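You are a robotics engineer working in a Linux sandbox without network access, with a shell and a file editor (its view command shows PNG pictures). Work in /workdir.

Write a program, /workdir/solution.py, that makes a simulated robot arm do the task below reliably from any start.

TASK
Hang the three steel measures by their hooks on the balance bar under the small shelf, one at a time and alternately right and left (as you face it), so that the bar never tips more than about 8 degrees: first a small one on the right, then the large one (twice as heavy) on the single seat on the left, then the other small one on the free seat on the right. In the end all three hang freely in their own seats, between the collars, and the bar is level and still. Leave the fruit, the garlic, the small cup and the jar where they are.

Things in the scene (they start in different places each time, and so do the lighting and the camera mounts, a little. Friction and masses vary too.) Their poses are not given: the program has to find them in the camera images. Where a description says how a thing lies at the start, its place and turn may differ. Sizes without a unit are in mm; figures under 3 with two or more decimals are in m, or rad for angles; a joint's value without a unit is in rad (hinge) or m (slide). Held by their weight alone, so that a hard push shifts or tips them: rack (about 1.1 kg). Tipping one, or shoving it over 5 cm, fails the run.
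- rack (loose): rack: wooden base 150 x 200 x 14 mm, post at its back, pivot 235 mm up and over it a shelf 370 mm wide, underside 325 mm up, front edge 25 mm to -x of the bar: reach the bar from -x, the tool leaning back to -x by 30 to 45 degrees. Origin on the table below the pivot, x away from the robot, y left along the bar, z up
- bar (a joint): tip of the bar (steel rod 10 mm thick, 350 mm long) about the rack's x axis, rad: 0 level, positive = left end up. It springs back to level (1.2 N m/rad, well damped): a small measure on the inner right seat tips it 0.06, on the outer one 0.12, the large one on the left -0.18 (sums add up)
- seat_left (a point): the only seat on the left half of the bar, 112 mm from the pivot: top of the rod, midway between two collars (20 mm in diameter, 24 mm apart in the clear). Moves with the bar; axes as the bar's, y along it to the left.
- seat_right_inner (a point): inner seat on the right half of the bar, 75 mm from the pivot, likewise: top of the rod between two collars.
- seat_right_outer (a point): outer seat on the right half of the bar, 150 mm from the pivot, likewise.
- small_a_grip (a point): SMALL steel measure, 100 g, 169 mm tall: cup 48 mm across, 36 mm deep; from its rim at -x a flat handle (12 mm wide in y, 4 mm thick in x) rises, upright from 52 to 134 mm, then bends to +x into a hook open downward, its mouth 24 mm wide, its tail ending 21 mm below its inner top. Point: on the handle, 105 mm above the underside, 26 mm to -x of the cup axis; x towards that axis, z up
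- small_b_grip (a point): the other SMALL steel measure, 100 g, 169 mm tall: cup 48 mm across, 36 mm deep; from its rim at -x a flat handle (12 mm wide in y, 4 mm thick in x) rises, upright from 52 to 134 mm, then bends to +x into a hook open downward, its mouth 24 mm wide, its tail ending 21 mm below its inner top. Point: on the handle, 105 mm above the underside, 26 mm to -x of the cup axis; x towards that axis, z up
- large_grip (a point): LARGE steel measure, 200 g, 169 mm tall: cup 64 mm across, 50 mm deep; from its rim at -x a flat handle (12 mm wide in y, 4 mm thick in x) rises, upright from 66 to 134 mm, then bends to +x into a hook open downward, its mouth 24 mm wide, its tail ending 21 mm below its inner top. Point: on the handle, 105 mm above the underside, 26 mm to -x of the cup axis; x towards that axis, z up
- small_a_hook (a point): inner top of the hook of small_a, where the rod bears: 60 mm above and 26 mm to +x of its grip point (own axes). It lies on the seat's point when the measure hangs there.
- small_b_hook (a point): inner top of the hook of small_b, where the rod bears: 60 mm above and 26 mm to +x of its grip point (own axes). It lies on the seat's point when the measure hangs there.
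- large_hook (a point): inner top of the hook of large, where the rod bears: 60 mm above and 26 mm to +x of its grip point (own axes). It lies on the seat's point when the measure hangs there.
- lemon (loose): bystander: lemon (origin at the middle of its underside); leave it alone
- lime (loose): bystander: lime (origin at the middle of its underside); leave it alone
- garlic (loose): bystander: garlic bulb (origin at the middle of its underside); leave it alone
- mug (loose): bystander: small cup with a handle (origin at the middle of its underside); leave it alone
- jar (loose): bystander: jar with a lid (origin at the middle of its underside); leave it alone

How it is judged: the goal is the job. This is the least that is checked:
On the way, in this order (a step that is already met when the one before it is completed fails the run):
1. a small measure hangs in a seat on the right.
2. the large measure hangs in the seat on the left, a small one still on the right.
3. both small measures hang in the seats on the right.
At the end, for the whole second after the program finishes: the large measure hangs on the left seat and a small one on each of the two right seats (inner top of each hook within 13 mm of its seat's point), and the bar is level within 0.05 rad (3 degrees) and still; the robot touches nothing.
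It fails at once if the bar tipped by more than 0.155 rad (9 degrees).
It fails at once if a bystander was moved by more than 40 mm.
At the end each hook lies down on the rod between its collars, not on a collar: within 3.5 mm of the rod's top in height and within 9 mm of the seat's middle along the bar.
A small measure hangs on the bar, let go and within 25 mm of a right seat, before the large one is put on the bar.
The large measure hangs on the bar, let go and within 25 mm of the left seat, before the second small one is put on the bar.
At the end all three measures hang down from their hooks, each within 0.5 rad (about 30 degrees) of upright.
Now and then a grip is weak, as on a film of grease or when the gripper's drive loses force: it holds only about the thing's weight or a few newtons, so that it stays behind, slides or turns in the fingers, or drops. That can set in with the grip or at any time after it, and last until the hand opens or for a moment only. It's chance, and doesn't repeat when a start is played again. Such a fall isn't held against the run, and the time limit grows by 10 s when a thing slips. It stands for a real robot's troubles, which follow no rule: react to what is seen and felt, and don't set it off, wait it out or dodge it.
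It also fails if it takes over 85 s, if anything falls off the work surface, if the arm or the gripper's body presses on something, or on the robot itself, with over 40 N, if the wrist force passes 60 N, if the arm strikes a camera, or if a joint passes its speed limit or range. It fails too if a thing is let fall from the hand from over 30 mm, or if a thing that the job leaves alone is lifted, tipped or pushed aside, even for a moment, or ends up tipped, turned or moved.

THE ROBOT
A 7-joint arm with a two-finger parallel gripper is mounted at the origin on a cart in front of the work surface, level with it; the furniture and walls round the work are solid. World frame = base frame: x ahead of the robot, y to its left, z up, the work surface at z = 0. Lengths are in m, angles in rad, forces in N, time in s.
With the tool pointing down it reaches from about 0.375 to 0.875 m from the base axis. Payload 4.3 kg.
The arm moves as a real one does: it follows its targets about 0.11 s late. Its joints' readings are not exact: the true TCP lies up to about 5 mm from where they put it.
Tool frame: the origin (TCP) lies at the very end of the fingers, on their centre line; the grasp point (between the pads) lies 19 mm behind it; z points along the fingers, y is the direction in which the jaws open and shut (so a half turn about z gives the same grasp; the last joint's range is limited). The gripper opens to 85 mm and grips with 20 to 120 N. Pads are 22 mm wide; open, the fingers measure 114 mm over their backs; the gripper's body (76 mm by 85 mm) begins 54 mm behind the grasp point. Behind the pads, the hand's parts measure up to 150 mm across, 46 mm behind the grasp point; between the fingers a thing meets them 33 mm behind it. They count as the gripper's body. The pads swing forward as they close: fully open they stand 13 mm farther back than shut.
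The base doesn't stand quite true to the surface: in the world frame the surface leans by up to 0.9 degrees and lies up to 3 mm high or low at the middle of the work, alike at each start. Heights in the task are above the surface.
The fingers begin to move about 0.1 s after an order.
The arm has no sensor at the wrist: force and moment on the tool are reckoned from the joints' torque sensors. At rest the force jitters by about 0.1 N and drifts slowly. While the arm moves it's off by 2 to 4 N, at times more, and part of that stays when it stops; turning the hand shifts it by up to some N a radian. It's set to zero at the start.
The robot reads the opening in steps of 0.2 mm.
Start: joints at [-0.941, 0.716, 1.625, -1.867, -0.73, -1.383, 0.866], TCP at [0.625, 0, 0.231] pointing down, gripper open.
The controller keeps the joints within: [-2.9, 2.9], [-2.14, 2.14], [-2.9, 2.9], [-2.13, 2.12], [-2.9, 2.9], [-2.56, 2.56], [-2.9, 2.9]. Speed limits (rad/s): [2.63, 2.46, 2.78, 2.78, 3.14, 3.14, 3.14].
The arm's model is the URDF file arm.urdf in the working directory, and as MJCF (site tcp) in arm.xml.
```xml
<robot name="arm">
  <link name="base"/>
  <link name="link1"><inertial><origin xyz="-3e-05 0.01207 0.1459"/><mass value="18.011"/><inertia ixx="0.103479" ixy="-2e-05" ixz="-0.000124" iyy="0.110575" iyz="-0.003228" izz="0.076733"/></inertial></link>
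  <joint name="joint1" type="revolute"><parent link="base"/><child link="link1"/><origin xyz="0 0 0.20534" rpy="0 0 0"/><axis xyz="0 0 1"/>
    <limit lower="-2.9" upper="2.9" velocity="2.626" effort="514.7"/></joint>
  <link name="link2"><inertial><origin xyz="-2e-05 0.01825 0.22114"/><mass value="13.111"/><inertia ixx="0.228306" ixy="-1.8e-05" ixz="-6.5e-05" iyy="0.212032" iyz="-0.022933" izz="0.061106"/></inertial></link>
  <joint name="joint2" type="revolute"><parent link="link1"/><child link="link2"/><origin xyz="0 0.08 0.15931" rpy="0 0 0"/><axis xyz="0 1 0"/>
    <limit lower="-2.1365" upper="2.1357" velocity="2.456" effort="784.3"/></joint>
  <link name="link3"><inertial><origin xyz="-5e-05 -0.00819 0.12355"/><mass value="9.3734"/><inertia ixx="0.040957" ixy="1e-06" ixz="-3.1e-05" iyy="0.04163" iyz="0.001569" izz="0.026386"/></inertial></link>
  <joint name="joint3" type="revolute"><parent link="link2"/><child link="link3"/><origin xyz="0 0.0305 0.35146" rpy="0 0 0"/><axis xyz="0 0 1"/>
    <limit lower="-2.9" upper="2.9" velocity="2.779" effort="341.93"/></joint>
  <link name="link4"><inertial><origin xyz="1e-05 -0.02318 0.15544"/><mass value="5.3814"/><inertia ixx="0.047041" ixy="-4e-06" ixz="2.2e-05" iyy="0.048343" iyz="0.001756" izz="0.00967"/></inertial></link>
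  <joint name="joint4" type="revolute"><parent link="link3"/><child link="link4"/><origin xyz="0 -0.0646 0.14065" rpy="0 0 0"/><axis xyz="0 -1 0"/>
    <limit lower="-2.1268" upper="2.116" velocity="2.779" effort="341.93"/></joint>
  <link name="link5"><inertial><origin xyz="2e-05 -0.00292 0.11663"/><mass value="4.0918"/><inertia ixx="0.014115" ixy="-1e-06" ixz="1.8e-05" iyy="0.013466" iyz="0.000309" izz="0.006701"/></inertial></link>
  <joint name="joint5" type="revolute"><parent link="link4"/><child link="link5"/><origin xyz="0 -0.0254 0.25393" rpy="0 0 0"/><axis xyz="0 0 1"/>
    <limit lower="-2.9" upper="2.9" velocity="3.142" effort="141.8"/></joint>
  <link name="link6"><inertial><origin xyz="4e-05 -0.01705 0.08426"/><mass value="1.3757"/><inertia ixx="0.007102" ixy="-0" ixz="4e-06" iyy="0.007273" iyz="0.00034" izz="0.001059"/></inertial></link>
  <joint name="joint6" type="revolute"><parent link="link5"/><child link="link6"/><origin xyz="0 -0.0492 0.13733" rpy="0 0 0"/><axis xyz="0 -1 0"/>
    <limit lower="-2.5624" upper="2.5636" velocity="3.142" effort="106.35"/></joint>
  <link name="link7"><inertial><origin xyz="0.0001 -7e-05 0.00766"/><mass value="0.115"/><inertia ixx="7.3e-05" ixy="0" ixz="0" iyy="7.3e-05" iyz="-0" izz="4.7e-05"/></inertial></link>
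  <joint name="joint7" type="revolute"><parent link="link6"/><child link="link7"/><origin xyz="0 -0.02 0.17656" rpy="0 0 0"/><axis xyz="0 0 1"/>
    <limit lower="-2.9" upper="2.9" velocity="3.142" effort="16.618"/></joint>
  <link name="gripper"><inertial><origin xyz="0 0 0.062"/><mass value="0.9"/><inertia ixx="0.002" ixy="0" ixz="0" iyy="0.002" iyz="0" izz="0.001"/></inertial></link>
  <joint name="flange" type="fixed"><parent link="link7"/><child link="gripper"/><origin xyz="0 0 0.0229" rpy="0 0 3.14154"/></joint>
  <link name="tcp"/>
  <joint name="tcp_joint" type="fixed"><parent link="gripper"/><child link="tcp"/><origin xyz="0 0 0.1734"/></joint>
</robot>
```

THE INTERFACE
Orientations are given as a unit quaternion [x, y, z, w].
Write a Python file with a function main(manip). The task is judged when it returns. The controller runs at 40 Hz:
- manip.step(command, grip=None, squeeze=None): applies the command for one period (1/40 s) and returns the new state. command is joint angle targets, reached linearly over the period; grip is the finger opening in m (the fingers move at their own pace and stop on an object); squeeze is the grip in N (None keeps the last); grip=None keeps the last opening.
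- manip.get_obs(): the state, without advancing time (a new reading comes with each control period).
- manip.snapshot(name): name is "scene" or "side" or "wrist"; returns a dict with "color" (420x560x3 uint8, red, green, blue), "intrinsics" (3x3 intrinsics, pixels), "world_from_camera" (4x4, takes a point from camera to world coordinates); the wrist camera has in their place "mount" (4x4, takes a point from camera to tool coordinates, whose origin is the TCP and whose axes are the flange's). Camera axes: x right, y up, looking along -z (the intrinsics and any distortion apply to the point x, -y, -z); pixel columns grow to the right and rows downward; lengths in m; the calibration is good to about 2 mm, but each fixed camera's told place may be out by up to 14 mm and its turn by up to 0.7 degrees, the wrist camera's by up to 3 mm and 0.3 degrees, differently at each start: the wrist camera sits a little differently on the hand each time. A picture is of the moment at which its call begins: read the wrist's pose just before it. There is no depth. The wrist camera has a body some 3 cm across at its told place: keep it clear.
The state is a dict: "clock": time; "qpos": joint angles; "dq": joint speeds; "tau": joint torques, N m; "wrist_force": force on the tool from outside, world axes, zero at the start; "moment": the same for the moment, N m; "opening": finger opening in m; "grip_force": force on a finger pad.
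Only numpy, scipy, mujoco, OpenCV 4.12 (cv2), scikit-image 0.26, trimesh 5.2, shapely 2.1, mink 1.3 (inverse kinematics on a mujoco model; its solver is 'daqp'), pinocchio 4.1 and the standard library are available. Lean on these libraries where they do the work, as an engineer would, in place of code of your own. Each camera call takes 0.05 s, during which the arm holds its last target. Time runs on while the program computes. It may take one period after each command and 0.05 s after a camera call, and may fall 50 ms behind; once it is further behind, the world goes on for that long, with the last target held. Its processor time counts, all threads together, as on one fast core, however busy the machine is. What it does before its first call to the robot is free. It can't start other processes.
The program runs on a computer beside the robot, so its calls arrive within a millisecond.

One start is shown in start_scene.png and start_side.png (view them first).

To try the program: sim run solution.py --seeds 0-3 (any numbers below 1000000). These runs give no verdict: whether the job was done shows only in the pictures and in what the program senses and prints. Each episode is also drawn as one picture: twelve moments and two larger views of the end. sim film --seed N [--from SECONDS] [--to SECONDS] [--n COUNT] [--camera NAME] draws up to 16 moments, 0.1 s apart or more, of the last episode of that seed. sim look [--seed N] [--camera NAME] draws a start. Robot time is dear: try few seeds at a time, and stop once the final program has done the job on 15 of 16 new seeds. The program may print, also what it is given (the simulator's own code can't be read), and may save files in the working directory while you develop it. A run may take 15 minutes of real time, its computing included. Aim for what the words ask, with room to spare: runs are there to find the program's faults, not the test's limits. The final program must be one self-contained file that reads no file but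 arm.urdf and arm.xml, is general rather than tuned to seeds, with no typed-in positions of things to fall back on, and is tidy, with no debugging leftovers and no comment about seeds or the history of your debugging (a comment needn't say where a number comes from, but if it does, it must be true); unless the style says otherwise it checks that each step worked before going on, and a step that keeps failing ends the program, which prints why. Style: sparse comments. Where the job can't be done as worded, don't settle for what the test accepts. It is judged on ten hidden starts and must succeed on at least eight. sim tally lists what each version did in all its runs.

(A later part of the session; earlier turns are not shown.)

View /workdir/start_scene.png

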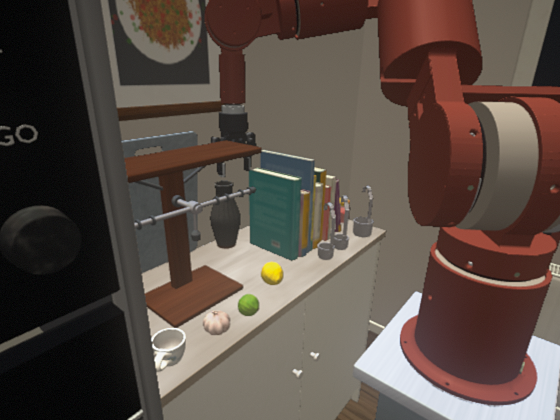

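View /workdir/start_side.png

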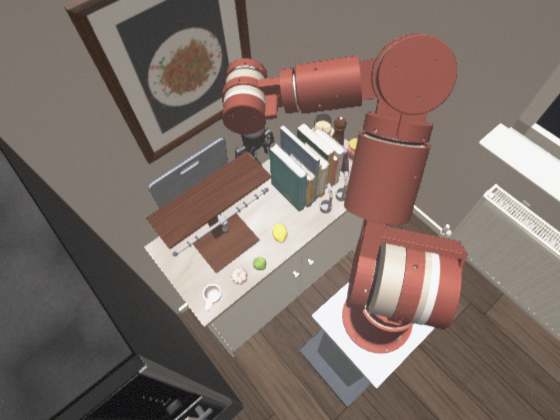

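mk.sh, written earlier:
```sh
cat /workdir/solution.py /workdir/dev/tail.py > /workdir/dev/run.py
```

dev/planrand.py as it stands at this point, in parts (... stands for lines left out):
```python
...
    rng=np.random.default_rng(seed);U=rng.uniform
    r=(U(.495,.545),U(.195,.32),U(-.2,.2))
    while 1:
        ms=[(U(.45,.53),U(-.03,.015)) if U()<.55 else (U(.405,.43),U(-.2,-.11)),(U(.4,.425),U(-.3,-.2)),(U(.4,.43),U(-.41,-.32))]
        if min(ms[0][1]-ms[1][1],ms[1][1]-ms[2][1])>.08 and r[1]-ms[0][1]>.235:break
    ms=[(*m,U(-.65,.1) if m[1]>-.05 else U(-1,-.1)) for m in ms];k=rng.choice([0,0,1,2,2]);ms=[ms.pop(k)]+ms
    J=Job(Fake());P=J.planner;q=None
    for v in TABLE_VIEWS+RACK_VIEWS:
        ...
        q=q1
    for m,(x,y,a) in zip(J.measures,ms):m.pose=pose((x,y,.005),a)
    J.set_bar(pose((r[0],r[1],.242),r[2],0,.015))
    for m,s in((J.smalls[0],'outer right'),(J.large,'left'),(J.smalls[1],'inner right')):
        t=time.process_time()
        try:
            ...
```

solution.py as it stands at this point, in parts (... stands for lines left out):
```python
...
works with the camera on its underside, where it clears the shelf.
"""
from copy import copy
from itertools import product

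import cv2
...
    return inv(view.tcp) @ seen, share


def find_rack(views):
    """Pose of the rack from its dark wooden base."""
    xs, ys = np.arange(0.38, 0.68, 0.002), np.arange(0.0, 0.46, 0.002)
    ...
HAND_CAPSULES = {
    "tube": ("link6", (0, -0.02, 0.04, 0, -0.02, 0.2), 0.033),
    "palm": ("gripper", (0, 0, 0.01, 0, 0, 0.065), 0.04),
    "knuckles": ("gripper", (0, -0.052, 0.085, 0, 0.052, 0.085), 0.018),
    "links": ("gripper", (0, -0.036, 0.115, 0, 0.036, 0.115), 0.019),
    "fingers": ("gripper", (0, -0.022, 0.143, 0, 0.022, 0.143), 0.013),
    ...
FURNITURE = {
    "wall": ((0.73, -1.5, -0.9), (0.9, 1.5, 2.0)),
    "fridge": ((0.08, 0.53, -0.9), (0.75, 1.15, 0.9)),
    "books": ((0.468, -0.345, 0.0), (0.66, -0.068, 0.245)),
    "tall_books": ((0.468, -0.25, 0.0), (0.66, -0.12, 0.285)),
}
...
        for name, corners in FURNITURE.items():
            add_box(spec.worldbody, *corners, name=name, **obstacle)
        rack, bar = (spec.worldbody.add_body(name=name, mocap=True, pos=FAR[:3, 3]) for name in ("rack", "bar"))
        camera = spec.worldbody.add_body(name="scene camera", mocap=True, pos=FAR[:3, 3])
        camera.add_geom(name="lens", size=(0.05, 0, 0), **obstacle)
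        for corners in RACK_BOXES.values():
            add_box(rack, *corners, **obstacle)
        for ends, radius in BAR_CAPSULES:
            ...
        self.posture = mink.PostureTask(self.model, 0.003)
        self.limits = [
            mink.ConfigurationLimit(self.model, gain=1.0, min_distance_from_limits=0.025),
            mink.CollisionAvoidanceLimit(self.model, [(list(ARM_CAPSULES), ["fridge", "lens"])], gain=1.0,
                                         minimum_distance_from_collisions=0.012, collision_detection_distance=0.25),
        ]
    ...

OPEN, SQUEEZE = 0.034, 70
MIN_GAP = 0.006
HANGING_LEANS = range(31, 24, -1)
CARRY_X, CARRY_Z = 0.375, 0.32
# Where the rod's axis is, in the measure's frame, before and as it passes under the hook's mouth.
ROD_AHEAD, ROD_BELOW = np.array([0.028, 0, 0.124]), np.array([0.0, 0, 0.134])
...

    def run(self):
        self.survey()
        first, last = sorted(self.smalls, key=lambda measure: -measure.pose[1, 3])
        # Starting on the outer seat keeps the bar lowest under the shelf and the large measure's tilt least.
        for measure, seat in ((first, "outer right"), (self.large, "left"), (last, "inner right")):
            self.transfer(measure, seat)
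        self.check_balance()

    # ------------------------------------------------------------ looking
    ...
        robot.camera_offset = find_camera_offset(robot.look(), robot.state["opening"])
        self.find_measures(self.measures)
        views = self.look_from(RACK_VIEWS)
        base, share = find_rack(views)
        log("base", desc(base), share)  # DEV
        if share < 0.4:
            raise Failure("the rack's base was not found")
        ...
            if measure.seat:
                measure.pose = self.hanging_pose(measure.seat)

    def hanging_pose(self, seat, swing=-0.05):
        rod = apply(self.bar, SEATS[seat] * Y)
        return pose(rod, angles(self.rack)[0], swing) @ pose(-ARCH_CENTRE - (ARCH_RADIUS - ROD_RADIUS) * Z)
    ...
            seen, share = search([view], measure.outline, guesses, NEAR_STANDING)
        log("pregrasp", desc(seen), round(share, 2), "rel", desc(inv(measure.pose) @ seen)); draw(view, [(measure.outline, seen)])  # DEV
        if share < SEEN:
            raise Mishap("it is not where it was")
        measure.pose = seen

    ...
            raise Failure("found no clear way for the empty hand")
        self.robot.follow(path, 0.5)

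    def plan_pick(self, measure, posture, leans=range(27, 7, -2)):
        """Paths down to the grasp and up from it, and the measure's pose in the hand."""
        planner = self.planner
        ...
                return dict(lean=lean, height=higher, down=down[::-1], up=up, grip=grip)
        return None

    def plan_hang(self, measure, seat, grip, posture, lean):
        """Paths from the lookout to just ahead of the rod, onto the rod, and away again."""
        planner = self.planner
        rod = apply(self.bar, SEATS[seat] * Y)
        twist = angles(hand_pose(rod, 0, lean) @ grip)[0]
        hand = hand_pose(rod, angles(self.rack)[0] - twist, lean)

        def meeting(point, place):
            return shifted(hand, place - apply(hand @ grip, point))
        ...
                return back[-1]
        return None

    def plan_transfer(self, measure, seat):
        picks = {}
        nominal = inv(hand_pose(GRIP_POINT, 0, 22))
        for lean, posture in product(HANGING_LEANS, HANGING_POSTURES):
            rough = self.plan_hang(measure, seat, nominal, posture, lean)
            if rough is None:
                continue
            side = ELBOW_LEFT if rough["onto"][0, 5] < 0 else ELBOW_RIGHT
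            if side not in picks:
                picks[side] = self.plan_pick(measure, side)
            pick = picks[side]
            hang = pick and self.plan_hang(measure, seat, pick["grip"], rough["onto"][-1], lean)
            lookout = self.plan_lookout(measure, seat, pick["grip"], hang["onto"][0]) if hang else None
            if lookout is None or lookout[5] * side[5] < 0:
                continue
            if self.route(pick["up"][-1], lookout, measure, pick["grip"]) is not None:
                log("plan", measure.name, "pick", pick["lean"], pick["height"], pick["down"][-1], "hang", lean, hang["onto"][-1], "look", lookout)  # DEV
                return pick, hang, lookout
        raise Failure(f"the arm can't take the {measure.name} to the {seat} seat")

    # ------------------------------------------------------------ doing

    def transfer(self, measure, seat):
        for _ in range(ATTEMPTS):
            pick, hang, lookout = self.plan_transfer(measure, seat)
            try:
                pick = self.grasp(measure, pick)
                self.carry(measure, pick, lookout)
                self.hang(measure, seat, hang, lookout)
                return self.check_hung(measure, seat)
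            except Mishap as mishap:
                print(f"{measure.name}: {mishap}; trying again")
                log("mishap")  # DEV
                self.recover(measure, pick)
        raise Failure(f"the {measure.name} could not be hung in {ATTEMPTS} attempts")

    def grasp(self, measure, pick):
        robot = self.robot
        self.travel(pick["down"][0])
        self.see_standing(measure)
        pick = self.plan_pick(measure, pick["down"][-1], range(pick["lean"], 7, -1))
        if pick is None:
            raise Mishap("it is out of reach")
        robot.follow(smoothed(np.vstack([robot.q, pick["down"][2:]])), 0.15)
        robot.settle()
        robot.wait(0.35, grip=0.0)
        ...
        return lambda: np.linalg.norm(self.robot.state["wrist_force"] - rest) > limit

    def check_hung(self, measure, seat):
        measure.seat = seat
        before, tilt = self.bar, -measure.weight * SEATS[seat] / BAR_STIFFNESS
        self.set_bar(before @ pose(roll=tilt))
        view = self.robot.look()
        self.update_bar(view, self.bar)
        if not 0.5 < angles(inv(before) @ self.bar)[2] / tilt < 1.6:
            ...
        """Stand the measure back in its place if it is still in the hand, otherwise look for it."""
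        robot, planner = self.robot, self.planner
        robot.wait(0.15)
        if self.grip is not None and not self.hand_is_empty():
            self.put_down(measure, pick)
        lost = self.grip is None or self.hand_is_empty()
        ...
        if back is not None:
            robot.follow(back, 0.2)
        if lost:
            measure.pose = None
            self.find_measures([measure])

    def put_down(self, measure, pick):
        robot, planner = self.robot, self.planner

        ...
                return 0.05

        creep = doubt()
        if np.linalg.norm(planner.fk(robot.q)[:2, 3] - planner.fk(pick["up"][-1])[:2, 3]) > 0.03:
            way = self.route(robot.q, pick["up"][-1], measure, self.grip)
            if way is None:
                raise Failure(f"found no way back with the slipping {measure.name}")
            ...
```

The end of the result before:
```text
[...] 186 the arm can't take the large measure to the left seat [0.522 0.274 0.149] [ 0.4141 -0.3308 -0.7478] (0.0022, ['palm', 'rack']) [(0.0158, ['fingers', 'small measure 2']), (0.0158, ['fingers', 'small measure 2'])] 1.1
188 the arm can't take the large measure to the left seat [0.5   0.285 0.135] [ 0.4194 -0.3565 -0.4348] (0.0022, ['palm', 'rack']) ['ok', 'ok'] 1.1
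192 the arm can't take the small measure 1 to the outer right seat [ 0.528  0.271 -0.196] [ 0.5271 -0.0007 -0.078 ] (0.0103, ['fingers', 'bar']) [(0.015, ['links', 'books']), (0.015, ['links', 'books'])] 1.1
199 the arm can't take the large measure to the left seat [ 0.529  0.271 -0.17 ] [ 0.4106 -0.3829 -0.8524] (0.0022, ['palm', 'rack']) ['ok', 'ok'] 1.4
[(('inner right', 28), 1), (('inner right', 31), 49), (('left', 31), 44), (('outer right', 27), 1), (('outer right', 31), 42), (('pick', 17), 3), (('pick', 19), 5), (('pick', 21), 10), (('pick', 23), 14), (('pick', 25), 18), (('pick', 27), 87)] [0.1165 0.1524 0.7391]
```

```bash
cd /workdir; cat > dev/t14.py <<'E'
from run import *
d=pickle.load(open('dev/ep/2.pkl','rb'));P=Planner([])
V=[View(sh,P.fk(st['qpos']),st['opening'],.0029) for st,sh in d['shots']]
p0=pickle.load(open('dev/p0.pkl','rb'));V0=View(p0[1]['wrist'],P.fk(p0[0]['qpos']),.085,-.0007)
ims=[]
for v in(V[3],V[4],V[12],V0):
    im=cv2.resize(np.uint8(v.image[...,::-1]),None,fx=2,fy=2,interpolation=cv2.INTER_CUBIC)
    for y,c in((-.068,(0,255,0)),(-.078,(0,0,255))):
        B=np.array([[.478,y,.004],[.478,y,.235],[.655,y,.235],[.655,y,.004],[.478,y,.004]]);B=np.vstack([np.linspace(a,b,30) for a,b in zip(B,B[1:])]);B=B[(B-v.eye)@v.camera[:3,2]>.02]
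        cv2.polylines(im,[np.int32(v.project(B)*2+.5)],False,c)
    ims.append(im[::-1,::-1])
cv2.imwrite('dev/t.png',np.vstack([np.hstack(ims[:2]),np.hstack(ims[2:])]))
E
python dev/t14.py
```

View /workdir/dev/t.png

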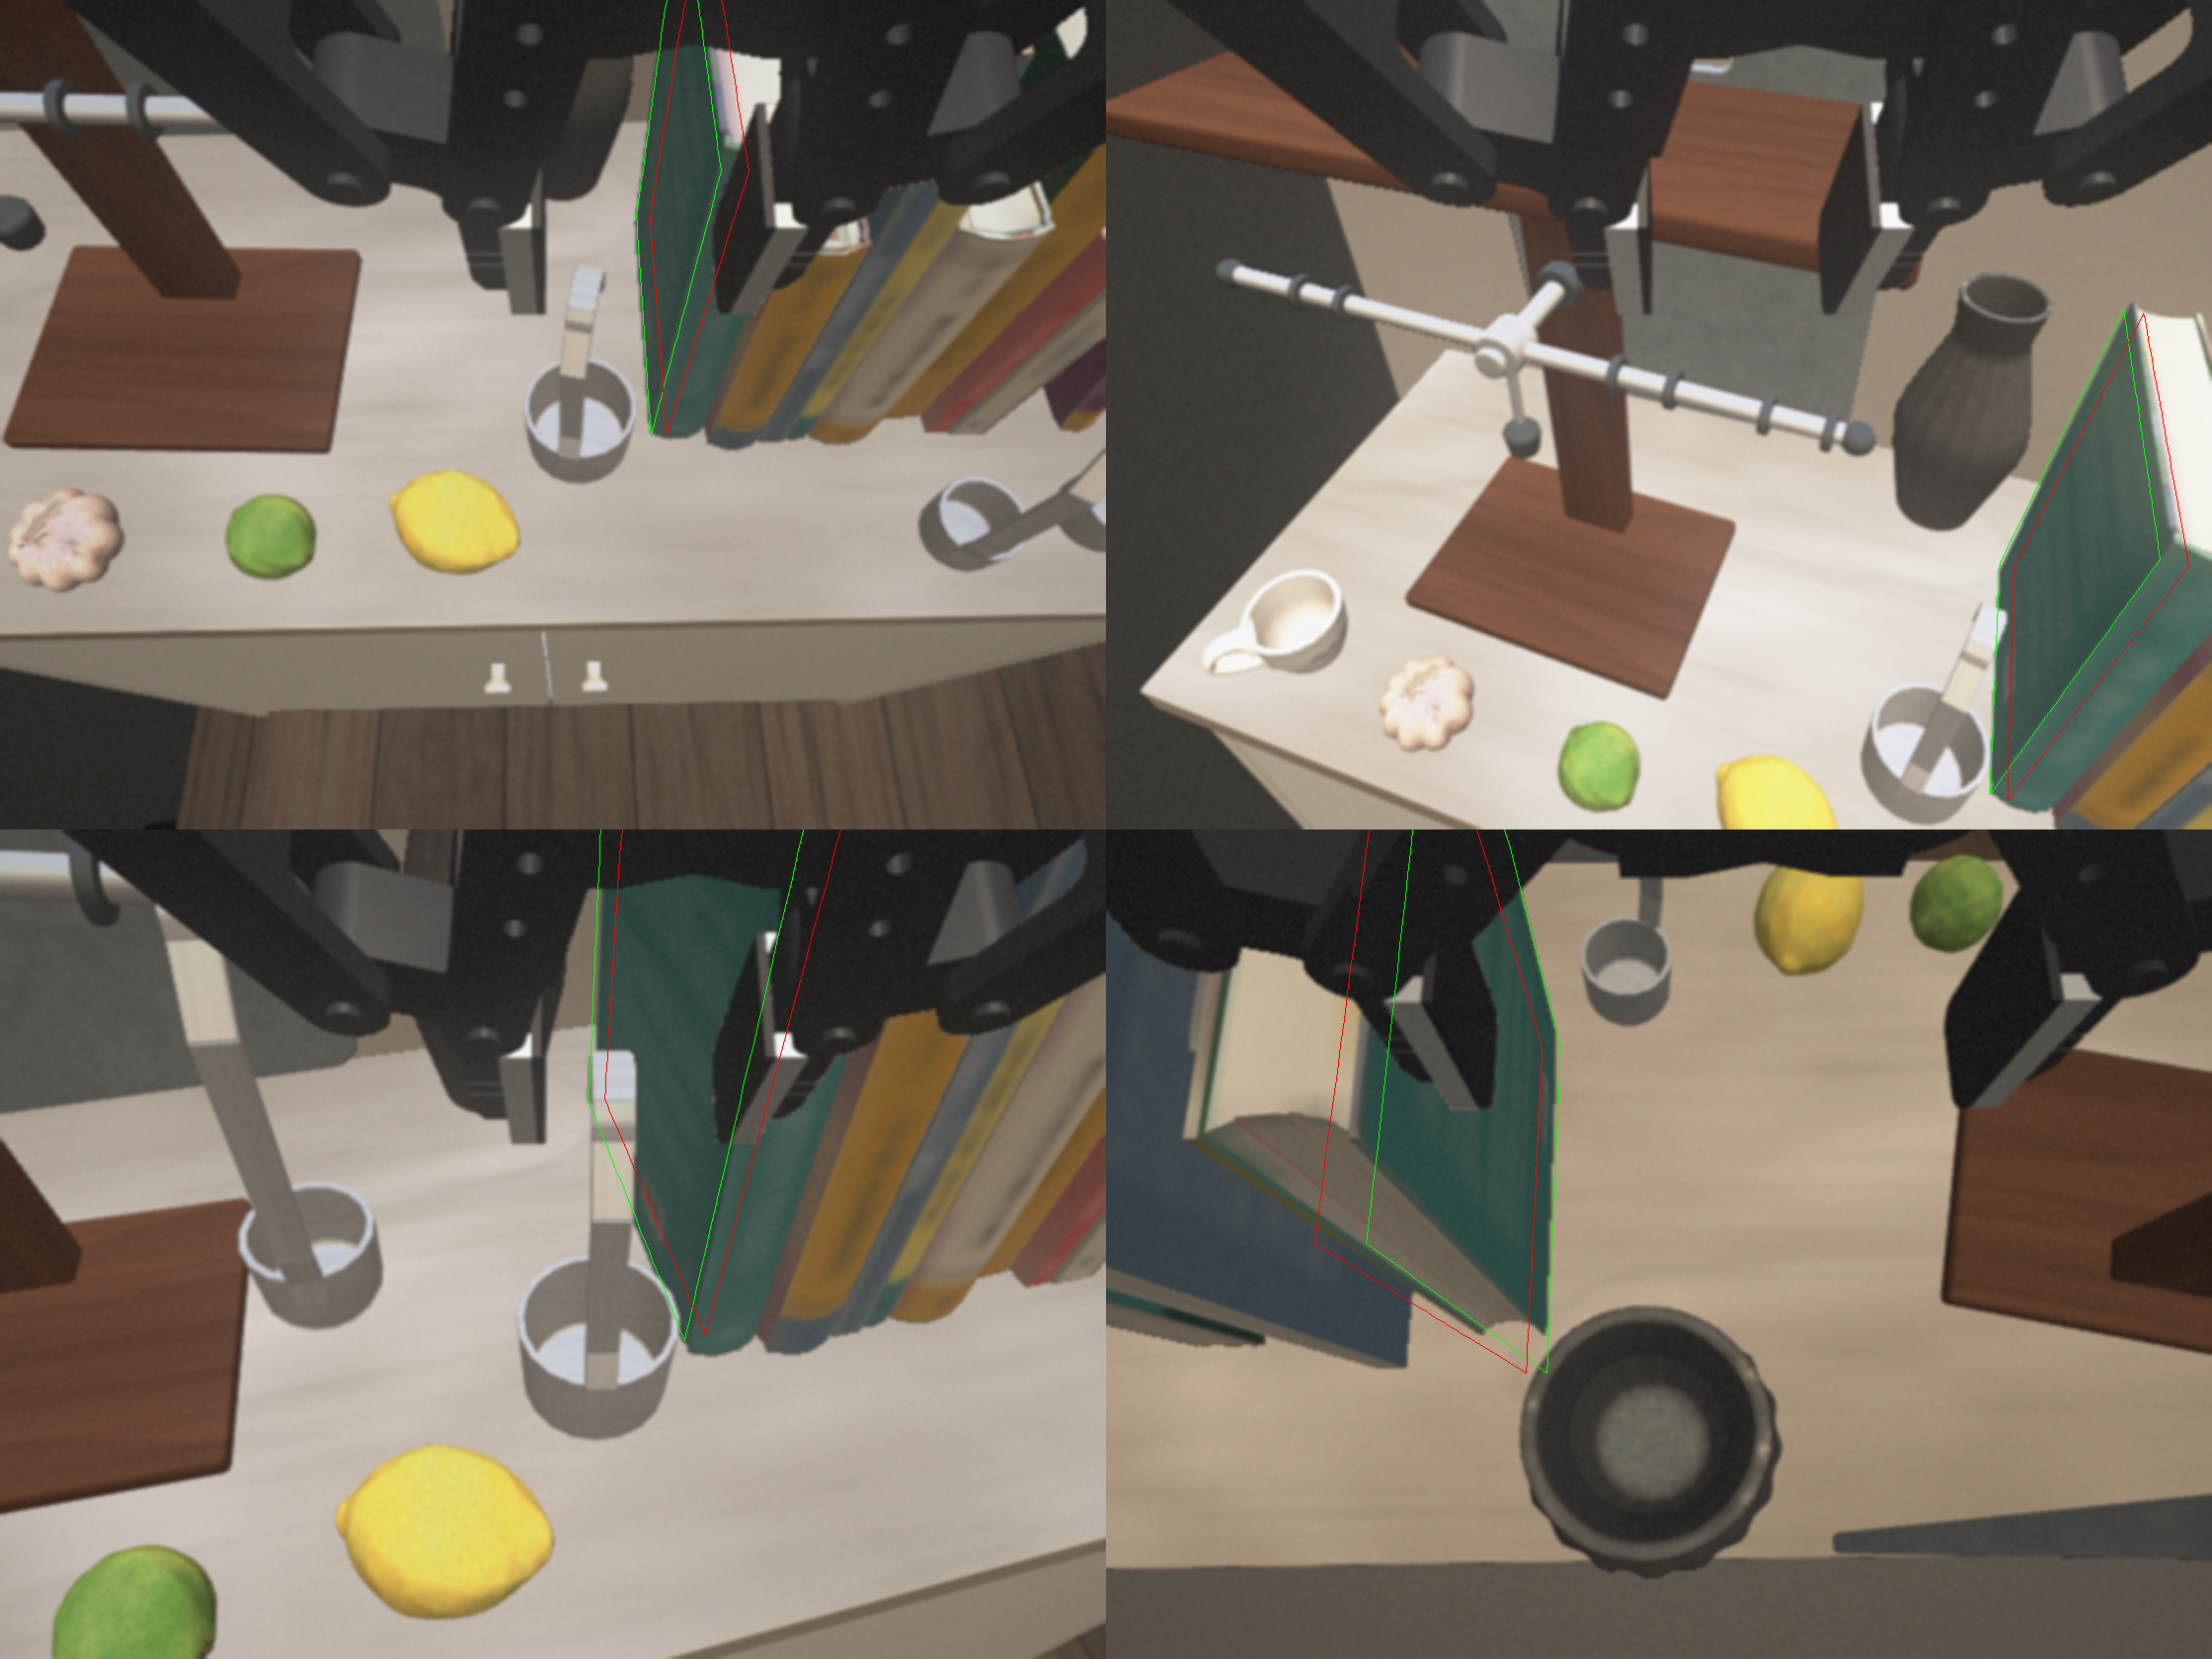

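```bash
cd /workdir; python - <<'E'
s=open('solution.py').read()
def rep(a,b,n=1):
    global s
    assert s.count(a)>=1,a
    s=s.replace(a,b)
def block(a,b,new):
    global s
    i=s.index(a);j=s.index(b,i);s=s[:i]+new+s[j:]
rep('"knuckles": ("gripper", (0, -0.052, 0.085, 0, 0.052, 0.085), 0.018)','"knuckles": ("gripper", (0, -0.054, 0.081, 0, 0.054, 0.081), 0.015)')
rep("(0.66, -0.068, 0.245)","(0.66, -0.069, 0.245)")
block("        camera = spec.worldbody","        for corners in RACK_BOXES",'''        for name, radius in (("scene camera", 0.05), ("lemon", 0.04)):
            body = spec.worldbody.add_body(name=name, mocap=True, pos=FAR[:3, 3])
            body.add_geom(name=name, size=(radius, 0, 0), **obstacle)
''')
rep('["fridge", "lens"]','["fridge", "scene camera"]')
rep("def find_rack(",'''def find_lemon(view):
    """Middle of the lemon, the one bystander that a measure may have to back out past."""
    xs, ys = np.arange(0.35, 0.58, 0.002), np.arange(-0.06, 0.2, 0.002)
    red, green, blue = np.moveaxis(view.plan(view.image, xs, ys, 0.03), 2, 0)
    yellow = (green > 0.75 * red) & (red > green) & (blue < 0.55 * green) & (view.plan(view.free, xs, ys, 0.03) > 0)
    i, j = np.nonzero(yellow)
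    return (np.median(xs[i]), np.median(ys[j]), 0.026) if len(i) > 200 else None


def find_rack(''')
rep("""        base, share = find_rack(views)
""","""        if lemon := find_lemon(views[0]):
            planner.put("lemon", pose(lemon))
        log("lemon", lemon)  # DEV
        base, share = find_rack(views)
""")
block("        first, last = sorted(","        self.check_balance()",'''        for measure, seat in self.plan_order():
            self.transfer(measure, seat)
''')
block("    def plan_pick(","    def plan_hang(",'''    def plan_pick(self, measure, posture, style):
        """Paths down to the grasp and up from it, and the measure's pose in the hand."""
        planner = self.planner
        twist, lean, higher = style
        T = measure.pose @ hand_pose(GRIP_POINT + higher * Z, twist, lean)
        q = planner.ik(T, posture)
        if q is None or planner.clearance([q], measure) < MIN_GAP:
            return None
        down = planner.trace(q, [T @ pose(-0.085 * Z)], 0.012)
        if down is None or planner.clearance(down, measure) < MIN_GAP:
            return None
        grip = inv(T) @ measure.pose
        needed = min(MIN_GAP, planner.clearance([q], measure, grip) - 0.001)
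        for exit_ in EXITS:
            up = planner.trace(q, [shifted(T, offset) for offset in (0.012 * Z, *exit_)], 0.012)
            if up is not None and planner.clearance(up, measure, grip) > needed:
                return dict(style=style, down=down[::-1], up=up, grip=grip)
        return None

    def plan_picks(self, measure, posture):
        return filter(None, (self.plan_pick(measure, posture, style) for style in GRASP_STYLES))

''')
rep("""        twist = angles(hand_pose(rod, 0, lean) @ grip)[0]
        hand = hand_pose(rod, angles(self.rack)[0] - twist, lean)
""","""        twist = angles(hand_pose(rod, 0, lean) @ grip)[0]
        hand = hand_pose(rod, angles(self.rack)[0] - 0.75 * twist, lean)
""")
block("    def plan_transfer(","    # ------------------------------------------------------------ doing",'''    def plan_transfer(self, measure, seat):
        """Pick, hang and lookout, all with the elbow on one side; None if there is no such plan."""
        picks = {}
        nominal = inv(hand_pose(GRIP_POINT, 0, 25))
        for lean, posture in product(HANGING_LEANS, HANGING_POSTURES):
            rough = self.plan_hang(measure, seat, nominal, posture, lean)
            if rough is None:
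                continue
            side = ELBOW_LEFT if rough["onto"][0, 5] < 0 else ELBOW_RIGHT
            if side not in picks:
                picks[side] = list(islice(self.plan_picks(measure, side), 3))
            for pick in picks[side]:
                hang = self.plan_hang(measure, seat, pick["grip"], rough["onto"][-1], lean)
                lookout = self.plan_lookout(measure, seat, pick["grip"], hang["onto"][0]) if hang else None
                if lookout is None or lookout[5] * side[5] < 0:
                    log("  no", "lookout" if hang else "hang")  # DEV
                    continue
                if self.route(pick["up"][-1], lookout, measure, pick["grip"]) is not None:
                    log("plan", measure.name, seat, "pick", pick["style"], pick["down"][-1].round(2), "hang", lean, hang["onto"][-1].round(2))  # DEV
                    return pick, hang, lookout
        log("  picks", {k[0]: len(v) for k, v in picks.items()})  # DEV
        return None

    def plan_order(self):
        """Which small measure and which right seat come first, so that all three transfers can be planned."""
        smalls = sorted(self.smalls, key=lambda measure: -measure.pose[1, 3])
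        bar, places = self.bar, [measure.pose for measure in self.measures]
        # The outer seat first is the gentler order: it leaves the large measure half as far to tip the bar.
        for seats, (first, last) in product(permutations(("outer right", "inner right")), permutations(smalls)):
            order = [(first, seats[0]), (self.large, "left"), (last, seats[1])]
            for measure, seat in order:
                if (plan := self.plan_transfer(measure, seat)) is None:
                    break
                self.note_hung(measure, seat)
            for measure, place in zip(self.measures, places):
                measure.pose, measure.seat = place, None
            self.set_bar(bar)
            if plan:
                return order
        raise Failure("the arm can't bring all three measures to the bar from where they stand")

''')
rep("from itertools import product","from itertools import islice, permutations, product")
rep("""            pick, hang, lookout = self.plan_transfer(measure, seat)
""","""            if (plan := self.plan_transfer(measure, seat)) is None:
                raise Failure(f"the arm can't take the {measure.name} to the {seat} seat")
            pick, hang, lookout = plan
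""")
block("        pick = self.plan_pick(measure, pick[","        robot.follow(smoothed(np.vstack([robot.q",'''        twist, lean, higher = pick["style"]
        styles = [(twist, lean + change, higher) for change in (0, -1, 1, -2, -3)]
        pick = next(filter(None, (self.plan_pick(measure, pick["down"][-1], style) for style in styles)), None)
        if pick is None:
            raise Mishap("the planned grasp is out of reach", stands=True)
''')
rep('Mishap("the planned grasp is out of reach", stands=True)','Mishap("the planned grasp is out of reach")')
rep('''            raise Mishap("it is not where it was")''','''            measure.pose = None
            raise Mishap("it is not where it was")''')
block("        if self.grip is not None and not self.hand_is_empty():","    def put_down",'''        if self.grip is not None:
            if not self.hand_is_empty():
                self.put_down(measure, pick)
            if self.hand_is_empty():
                measure.pose = None
            robot.wait(0.4, grip=OPEN)
            self.grip = None
            back = planner.trace(robot.q, [planner.fk(robot.q) @ pose(-0.085 * Z)], 0.012)
            if back is not None:
                robot.follow(back, 0.2)
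        if measure.pose is None:
            self.find_measures([measure])

''')
rep("""        measure.seat = seat
        before, tilt = self.bar, -measure.weight * SEATS[seat] / BAR_STIFFNESS
        self.set_bar(before @ pose(roll=tilt))
""","""        before = self.bar
        tilt = self.note_hung(measure, seat)
""")
rep("    def hanging_pose(",'''    def note_hung(self, measure, seat):
        """Move a measure to its seat in the model; returns how far that should tip the bar."""
        measure.seat = seat
        tilt = -measure.weight * SEATS[seat] / BAR_STIFFNESS
        self.set_bar(self.bar @ pose(roll=tilt))
        return tilt

    def hanging_pose(''')
rep("HANGING_LEANS = range(31, 24, -1)\n",'''HANGING_LEANS = (31, 34, 30, 29, 28, 27, 26, 25)
# Twist against the handle, lean and extra height of a grasp, the preferred first.
GRASP_STYLES = list(product((0, 0.15, -0.15, 0.3, -0.3), (27, 25, 23, 21, 30, 19, 33, 17, 36, 15, 13), (0, 0.012)))
EXITS = [[(-0.006, 0, 0.075)], [(-0.02, 0, 0.03), (-0.035, 0, 0.075)], [(-0.04, 0, 0.015), (-0.06, 0, 0.075)],
         [(-0.02, -0.008, 0.02), (-0.05, -0.015, 0.035), (-0.075, -0.02, 0.075)]]
''')
rep("swing=-0.05","swing=-0.02")
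rep("[:2, 3]) > 0.03:\n            way","[:2, 3]) > 0.03:\n            way")
open('solution.py','w').write(s)
s=open('dev/planrand.py').read()
s=s.replace("U(-.03,.015)","U(-.029,-.005)").replace("U(-.65,.1) if m[1]>-.05 else U(-1,-.1)","U(-.97,-.12)").replace(">.235:",">.24:")
a=s.index("    for m,s in((J.smalls[0]")
s=s[:a]+'''    while 1:
        lem=(U(.4,.5),U(.02,.1),.026)
        if all(np.hypot(lem[0]-m[0],lem[1]-m[1])>.085 for m in ms) and r[1]-lem[1]>(.15 if lem[0]>r[0]-.08 else 0):break
    P.put('lemon',pose(lem));t=time.process_time();L.clear()
    try:order=J.plan_order()
    except Failure as e:
        print(seed,np.round(r,3),np.round(ms,3).tolist(),np.round(lem,3),Counter(str(l[:2]) if 'route' not in l[0] else str(l[2][1])+str(l[1]>.35) for l in L).most_common(6),round(time.process_time()-t,1));continue
    tm.append(time.process_time()-t);C[order[0][1],order[0][0].name]+=1
    for m,s in order:
            pick,hang,look=J.plan_transfer(m,s)
            C[s,hang['lean']]+=1;C['pick',pick['style'][1]]+=1;C['twist',pick['style'][0]]+=1
            if J.route(q,pick['down'][0]) is None:print(seed,'transit',s,L[-1])
            for nm,p,g in(('in',P.sweep(look,hang['onto'][0],count=10),pick['grip']),('out',P.sweep(hang['away'][-1],look,count=8),None)):
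                c=P.clearance(finely(p),m,g)
                if c<.003 or np.abs(np.diff(p,axis=0)).max()>.25:print(seed,nm,s,c,P.why,np.abs(np.diff(p,axis=0)).max())
            q=look;J.note_hung(m,s)
print(sorted(C.items(),key=str),np.percentile(tm,[50,90,100]))
'''
open('dev/planrand.py','w').write(s)
E
sh dev/mk.sh; cat > dev/pr.sh <<'E'
cd /workdir; sh dev/mk.sh; for i in 0 1 2 3; do python dev/planrand.py $((i*60)) $((i*60+60)) > dev/pr$i.txt 2>&1 & done; wait; cat dev/pr?.txt
E
sh dev/pr.sh
```

```text
30 [ 0.507  0.249 -0.163] [[0.423, -0.355, -0.219], [0.502, -0.007, -0.338], [0.41, -0.252, -0.539]] [0.49  0.094 0.026] [("('  no', 'lookout')", 12), ("('  picks', {})", 4), ("('plan', 'large measure')", 2), ("('plan', 'small measure 1')", 1), ("('plan', 'small measure 2')", 1)] 2.3
59 [ 0.524  0.298 -0.153] [[0.465, -0.025, -0.608], [0.4, -0.203, -0.37], [0.403, -0.326, -0.877]] [0.411 0.048 0.026] [("('  no', 'lookout')", 168), ("('  no', 'hang')", 12), ("('  picks', {0.4: 3})", 4), ("('plan', 'large measure')", 2), ("('plan', 'small measure 1')", 1), ("('plan', 'small measure 2')", 1)] 9.3
[(('inner right', 'small measure 1'), 1), (('inner right', 25), 1), (('inner right', 27), 1), (('inner right', 30), 1), (('inner right', 31), 55), (('left', 31), 57), (('left', 34), 1), (('outer right', 'small measure 1'), 57), (('outer right', 25), 1), (('outer right', 28), 1), (('outer right', 29), 1), (('outer right', 30), 1), (('outer right', 31), 54), (('pick', 15), 3), (('pick', 17), 7), (('pick', 19), 9), (('pick', 21), 10), (('pick', 23), 19), (('pick', 25), 20), (('pick', 27), 100), (('pick', 30), 2), (('pick', 33), 1), (('pick', 36), 3), (('twist', -0.15), 7), (('twist', 0), 158), (('twist', 0.15), 4), (('twist', 0.3), 5)] [0.5462 1.1909 7.8655]
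63 [ 0.523  0.319 -0.121] [[0.41, -0.364, -0.645], [0.489, -0.025, -0.904], [0.409, -0.266, -0.307]] [0.449 0.084 0.026] [("('  no', 'lookout')", 168), ("('  no', 'hang')", 12), ("('  picks', {0.4: 3})", 4), ("('plan', 'large measure')", 2), ("('plan', 'small measure 1')", 1), ("('plan', 'small measure 2')", 1)] 8.8
85 [ 0.497  0.254 -0.015] [[0.52, -0.01, -0.849], [0.406, -0.234, -0.533], [0.405, -0.363, -0.903]] [0.405 0.04  0.026] [("('  picks', {2.0: 0})", 4), ("['elbow', 'fridge']False", 3), ("('plan', 'small measure 1')", 2), ("('plan', 'small measure 2')", 2)] 3.7
[(('inner right', 'small measure 1'), 1), (('inner right', 'small measure 2'), 1), (('inner right', 30), 1), (('inner right', 31), 57), (('left', 31), 58), (('outer right', 'small measure 1'), 55), (('outer right', 'small measure 2'), 1), (('outer right', 30), 1), (('outer right', 31), 57), (('pick', 13), 5), (('pick', 15), 2), (('pick', 17), 3), (('pick', 19), 8), (('pick', 21), 9), (('pick', 23), 17), (('pick', 25), 22), (('pick', 27), 104), (('pick', 30), 1), (('pick', 33), 3), (('twist', -0.15), 3), (('twist', 0), 164), (('twist', 0.15), 5), (('twist', 0.3), 2)] [0.4887 0.7869 6.5544]
139 [ 0.516  0.267 -0.143] [[0.521, -0.011, -0.688], [0.401, -0.205, -0.399], [0.403, -0.348, -0.959]] [0.426 0.088 0.026] [("('  no', 'lookout')", 144), ("('  no', 'hang')", 36), ("['elbow', 'fridge']False", 5), ("('  picks', {2.0: 3})", 4), ("('plan', 'small measure 1')", 2), ("('plan', 'small measure 2')", 2)] 10.9
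149 [ 0.499  0.228 -0.111] [[0.417, -0.403, -0.199], [0.523, -0.016, -0.849], [0.407, -0.236, -0.714]] [0.409 0.04  0.026] [("('  picks', {0.4: 0, 2.0: 0})", 2), ("['elbow', 'fridge']False", 2), ("('plan', 'small measure 2')", 2), ("('plan', 'large measure')", 2), ("('  picks', {0.4: 0})", 2)] 4.5
[(('inner right', 'small measure 1'), 1), (('inner right', 29), 1), (('inner right', 31), 57), (('left', 25), 1), (('left', 31), 57), (('outer right', 'small measure 1'), 55), (('outer right', 'small measure 2'), 2), (('outer right', 30), 2), (('outer right', 31), 56), (('pick', 13), 1), (('pick', 15), 2), (('pick', 17), 3), (('pick', 19), 9), (('pick', 21), 11), (('pick', 23), 17), (('pick', 25), 27), (('pick', 27), 100), (('pick', 30), 1), (('pick', 33), 1), (('pick', 36), 2), (('twist', -0.15), 2), (('twist', -0.3), 2), (('twist', 0), 168), (('twist', 0.15), 2)] [0.4953 1.1252 2.2145]
192 [ 0.528  0.271 -0.196] [[0.407, -0.236, -0.776], [0.527, -0.013, -0.322], [0.404, -0.385, -0.497]] [0.44  0.086 0.026] [("('  no', 'lookout')", 280), ("('  no', 'hang')", 8), ("('  picks', {0.4: 3, 2.0: 3})", 4), ("('plan', 'large measure')", 2), ("('plan', 'small measure 1')", 1), ("('plan', 'small measure 2')", 1)] 13.9
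200 [ 0.527  0.278 -0.188] [[0.496, -0.016, -0.666], [0.413, -0.263, -0.765], [0.402, -0.377, -0.932]] [0.445 0.06  0.026] [("('  no', 'lookout')", 228), ("('  no', 'hang')", 12), ("('  picks', {0.4: 3, 2.0: 3})", 4), ("('plan', 'large measure')", 2), ("('plan', 'small measure 1')", 1), ("('plan', 'small measure 2')", 1)] 12.0
211 [ 0.517  0.242 -0.116] [[0.403, -0.353, -0.523], [0.413, -0.11, -0.394], [0.423, -0.244, -0.837]] [0.497 0.026 0.026] [("('  no', 'lookout')", 188), ("('  no', 'hang')", 4), ("('  picks', {0.4: 3})", 4), ("['elbow', 'fridge']False", 2), ("('plan', 'large measure')", 2), ("('plan', 'small measure 1')", 1)] 9.8
[(('inner right', 'small measure 1'), 1), (('inner right', 27), 1), (('inner right', 29), 2), (('inner right', 31), 54), (('left', 31), 57), (('outer right', 'small measure 1'), 54), (('outer right', 'small measure 2'), 2), (('outer right', 27), 1), (('outer right', 28), 1), (('outer right', 31), 55), (('pick', 13), 1), (('pick', 15), 2), (('pick', 17), 6), (('pick', 19), 9), (('pick', 21), 17), (('pick', 23), 10), (('pick', 25), 21), (('pick', 27), 101), (('pick', 36), 4), (('twist', -0.15), 2), (('twist', -0.3), 2), (('twist', 0), 163), (('twist', 0.15), 3), (('twist', 0.3), 1)] [0.5128 1.6517 2.389 ]
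```

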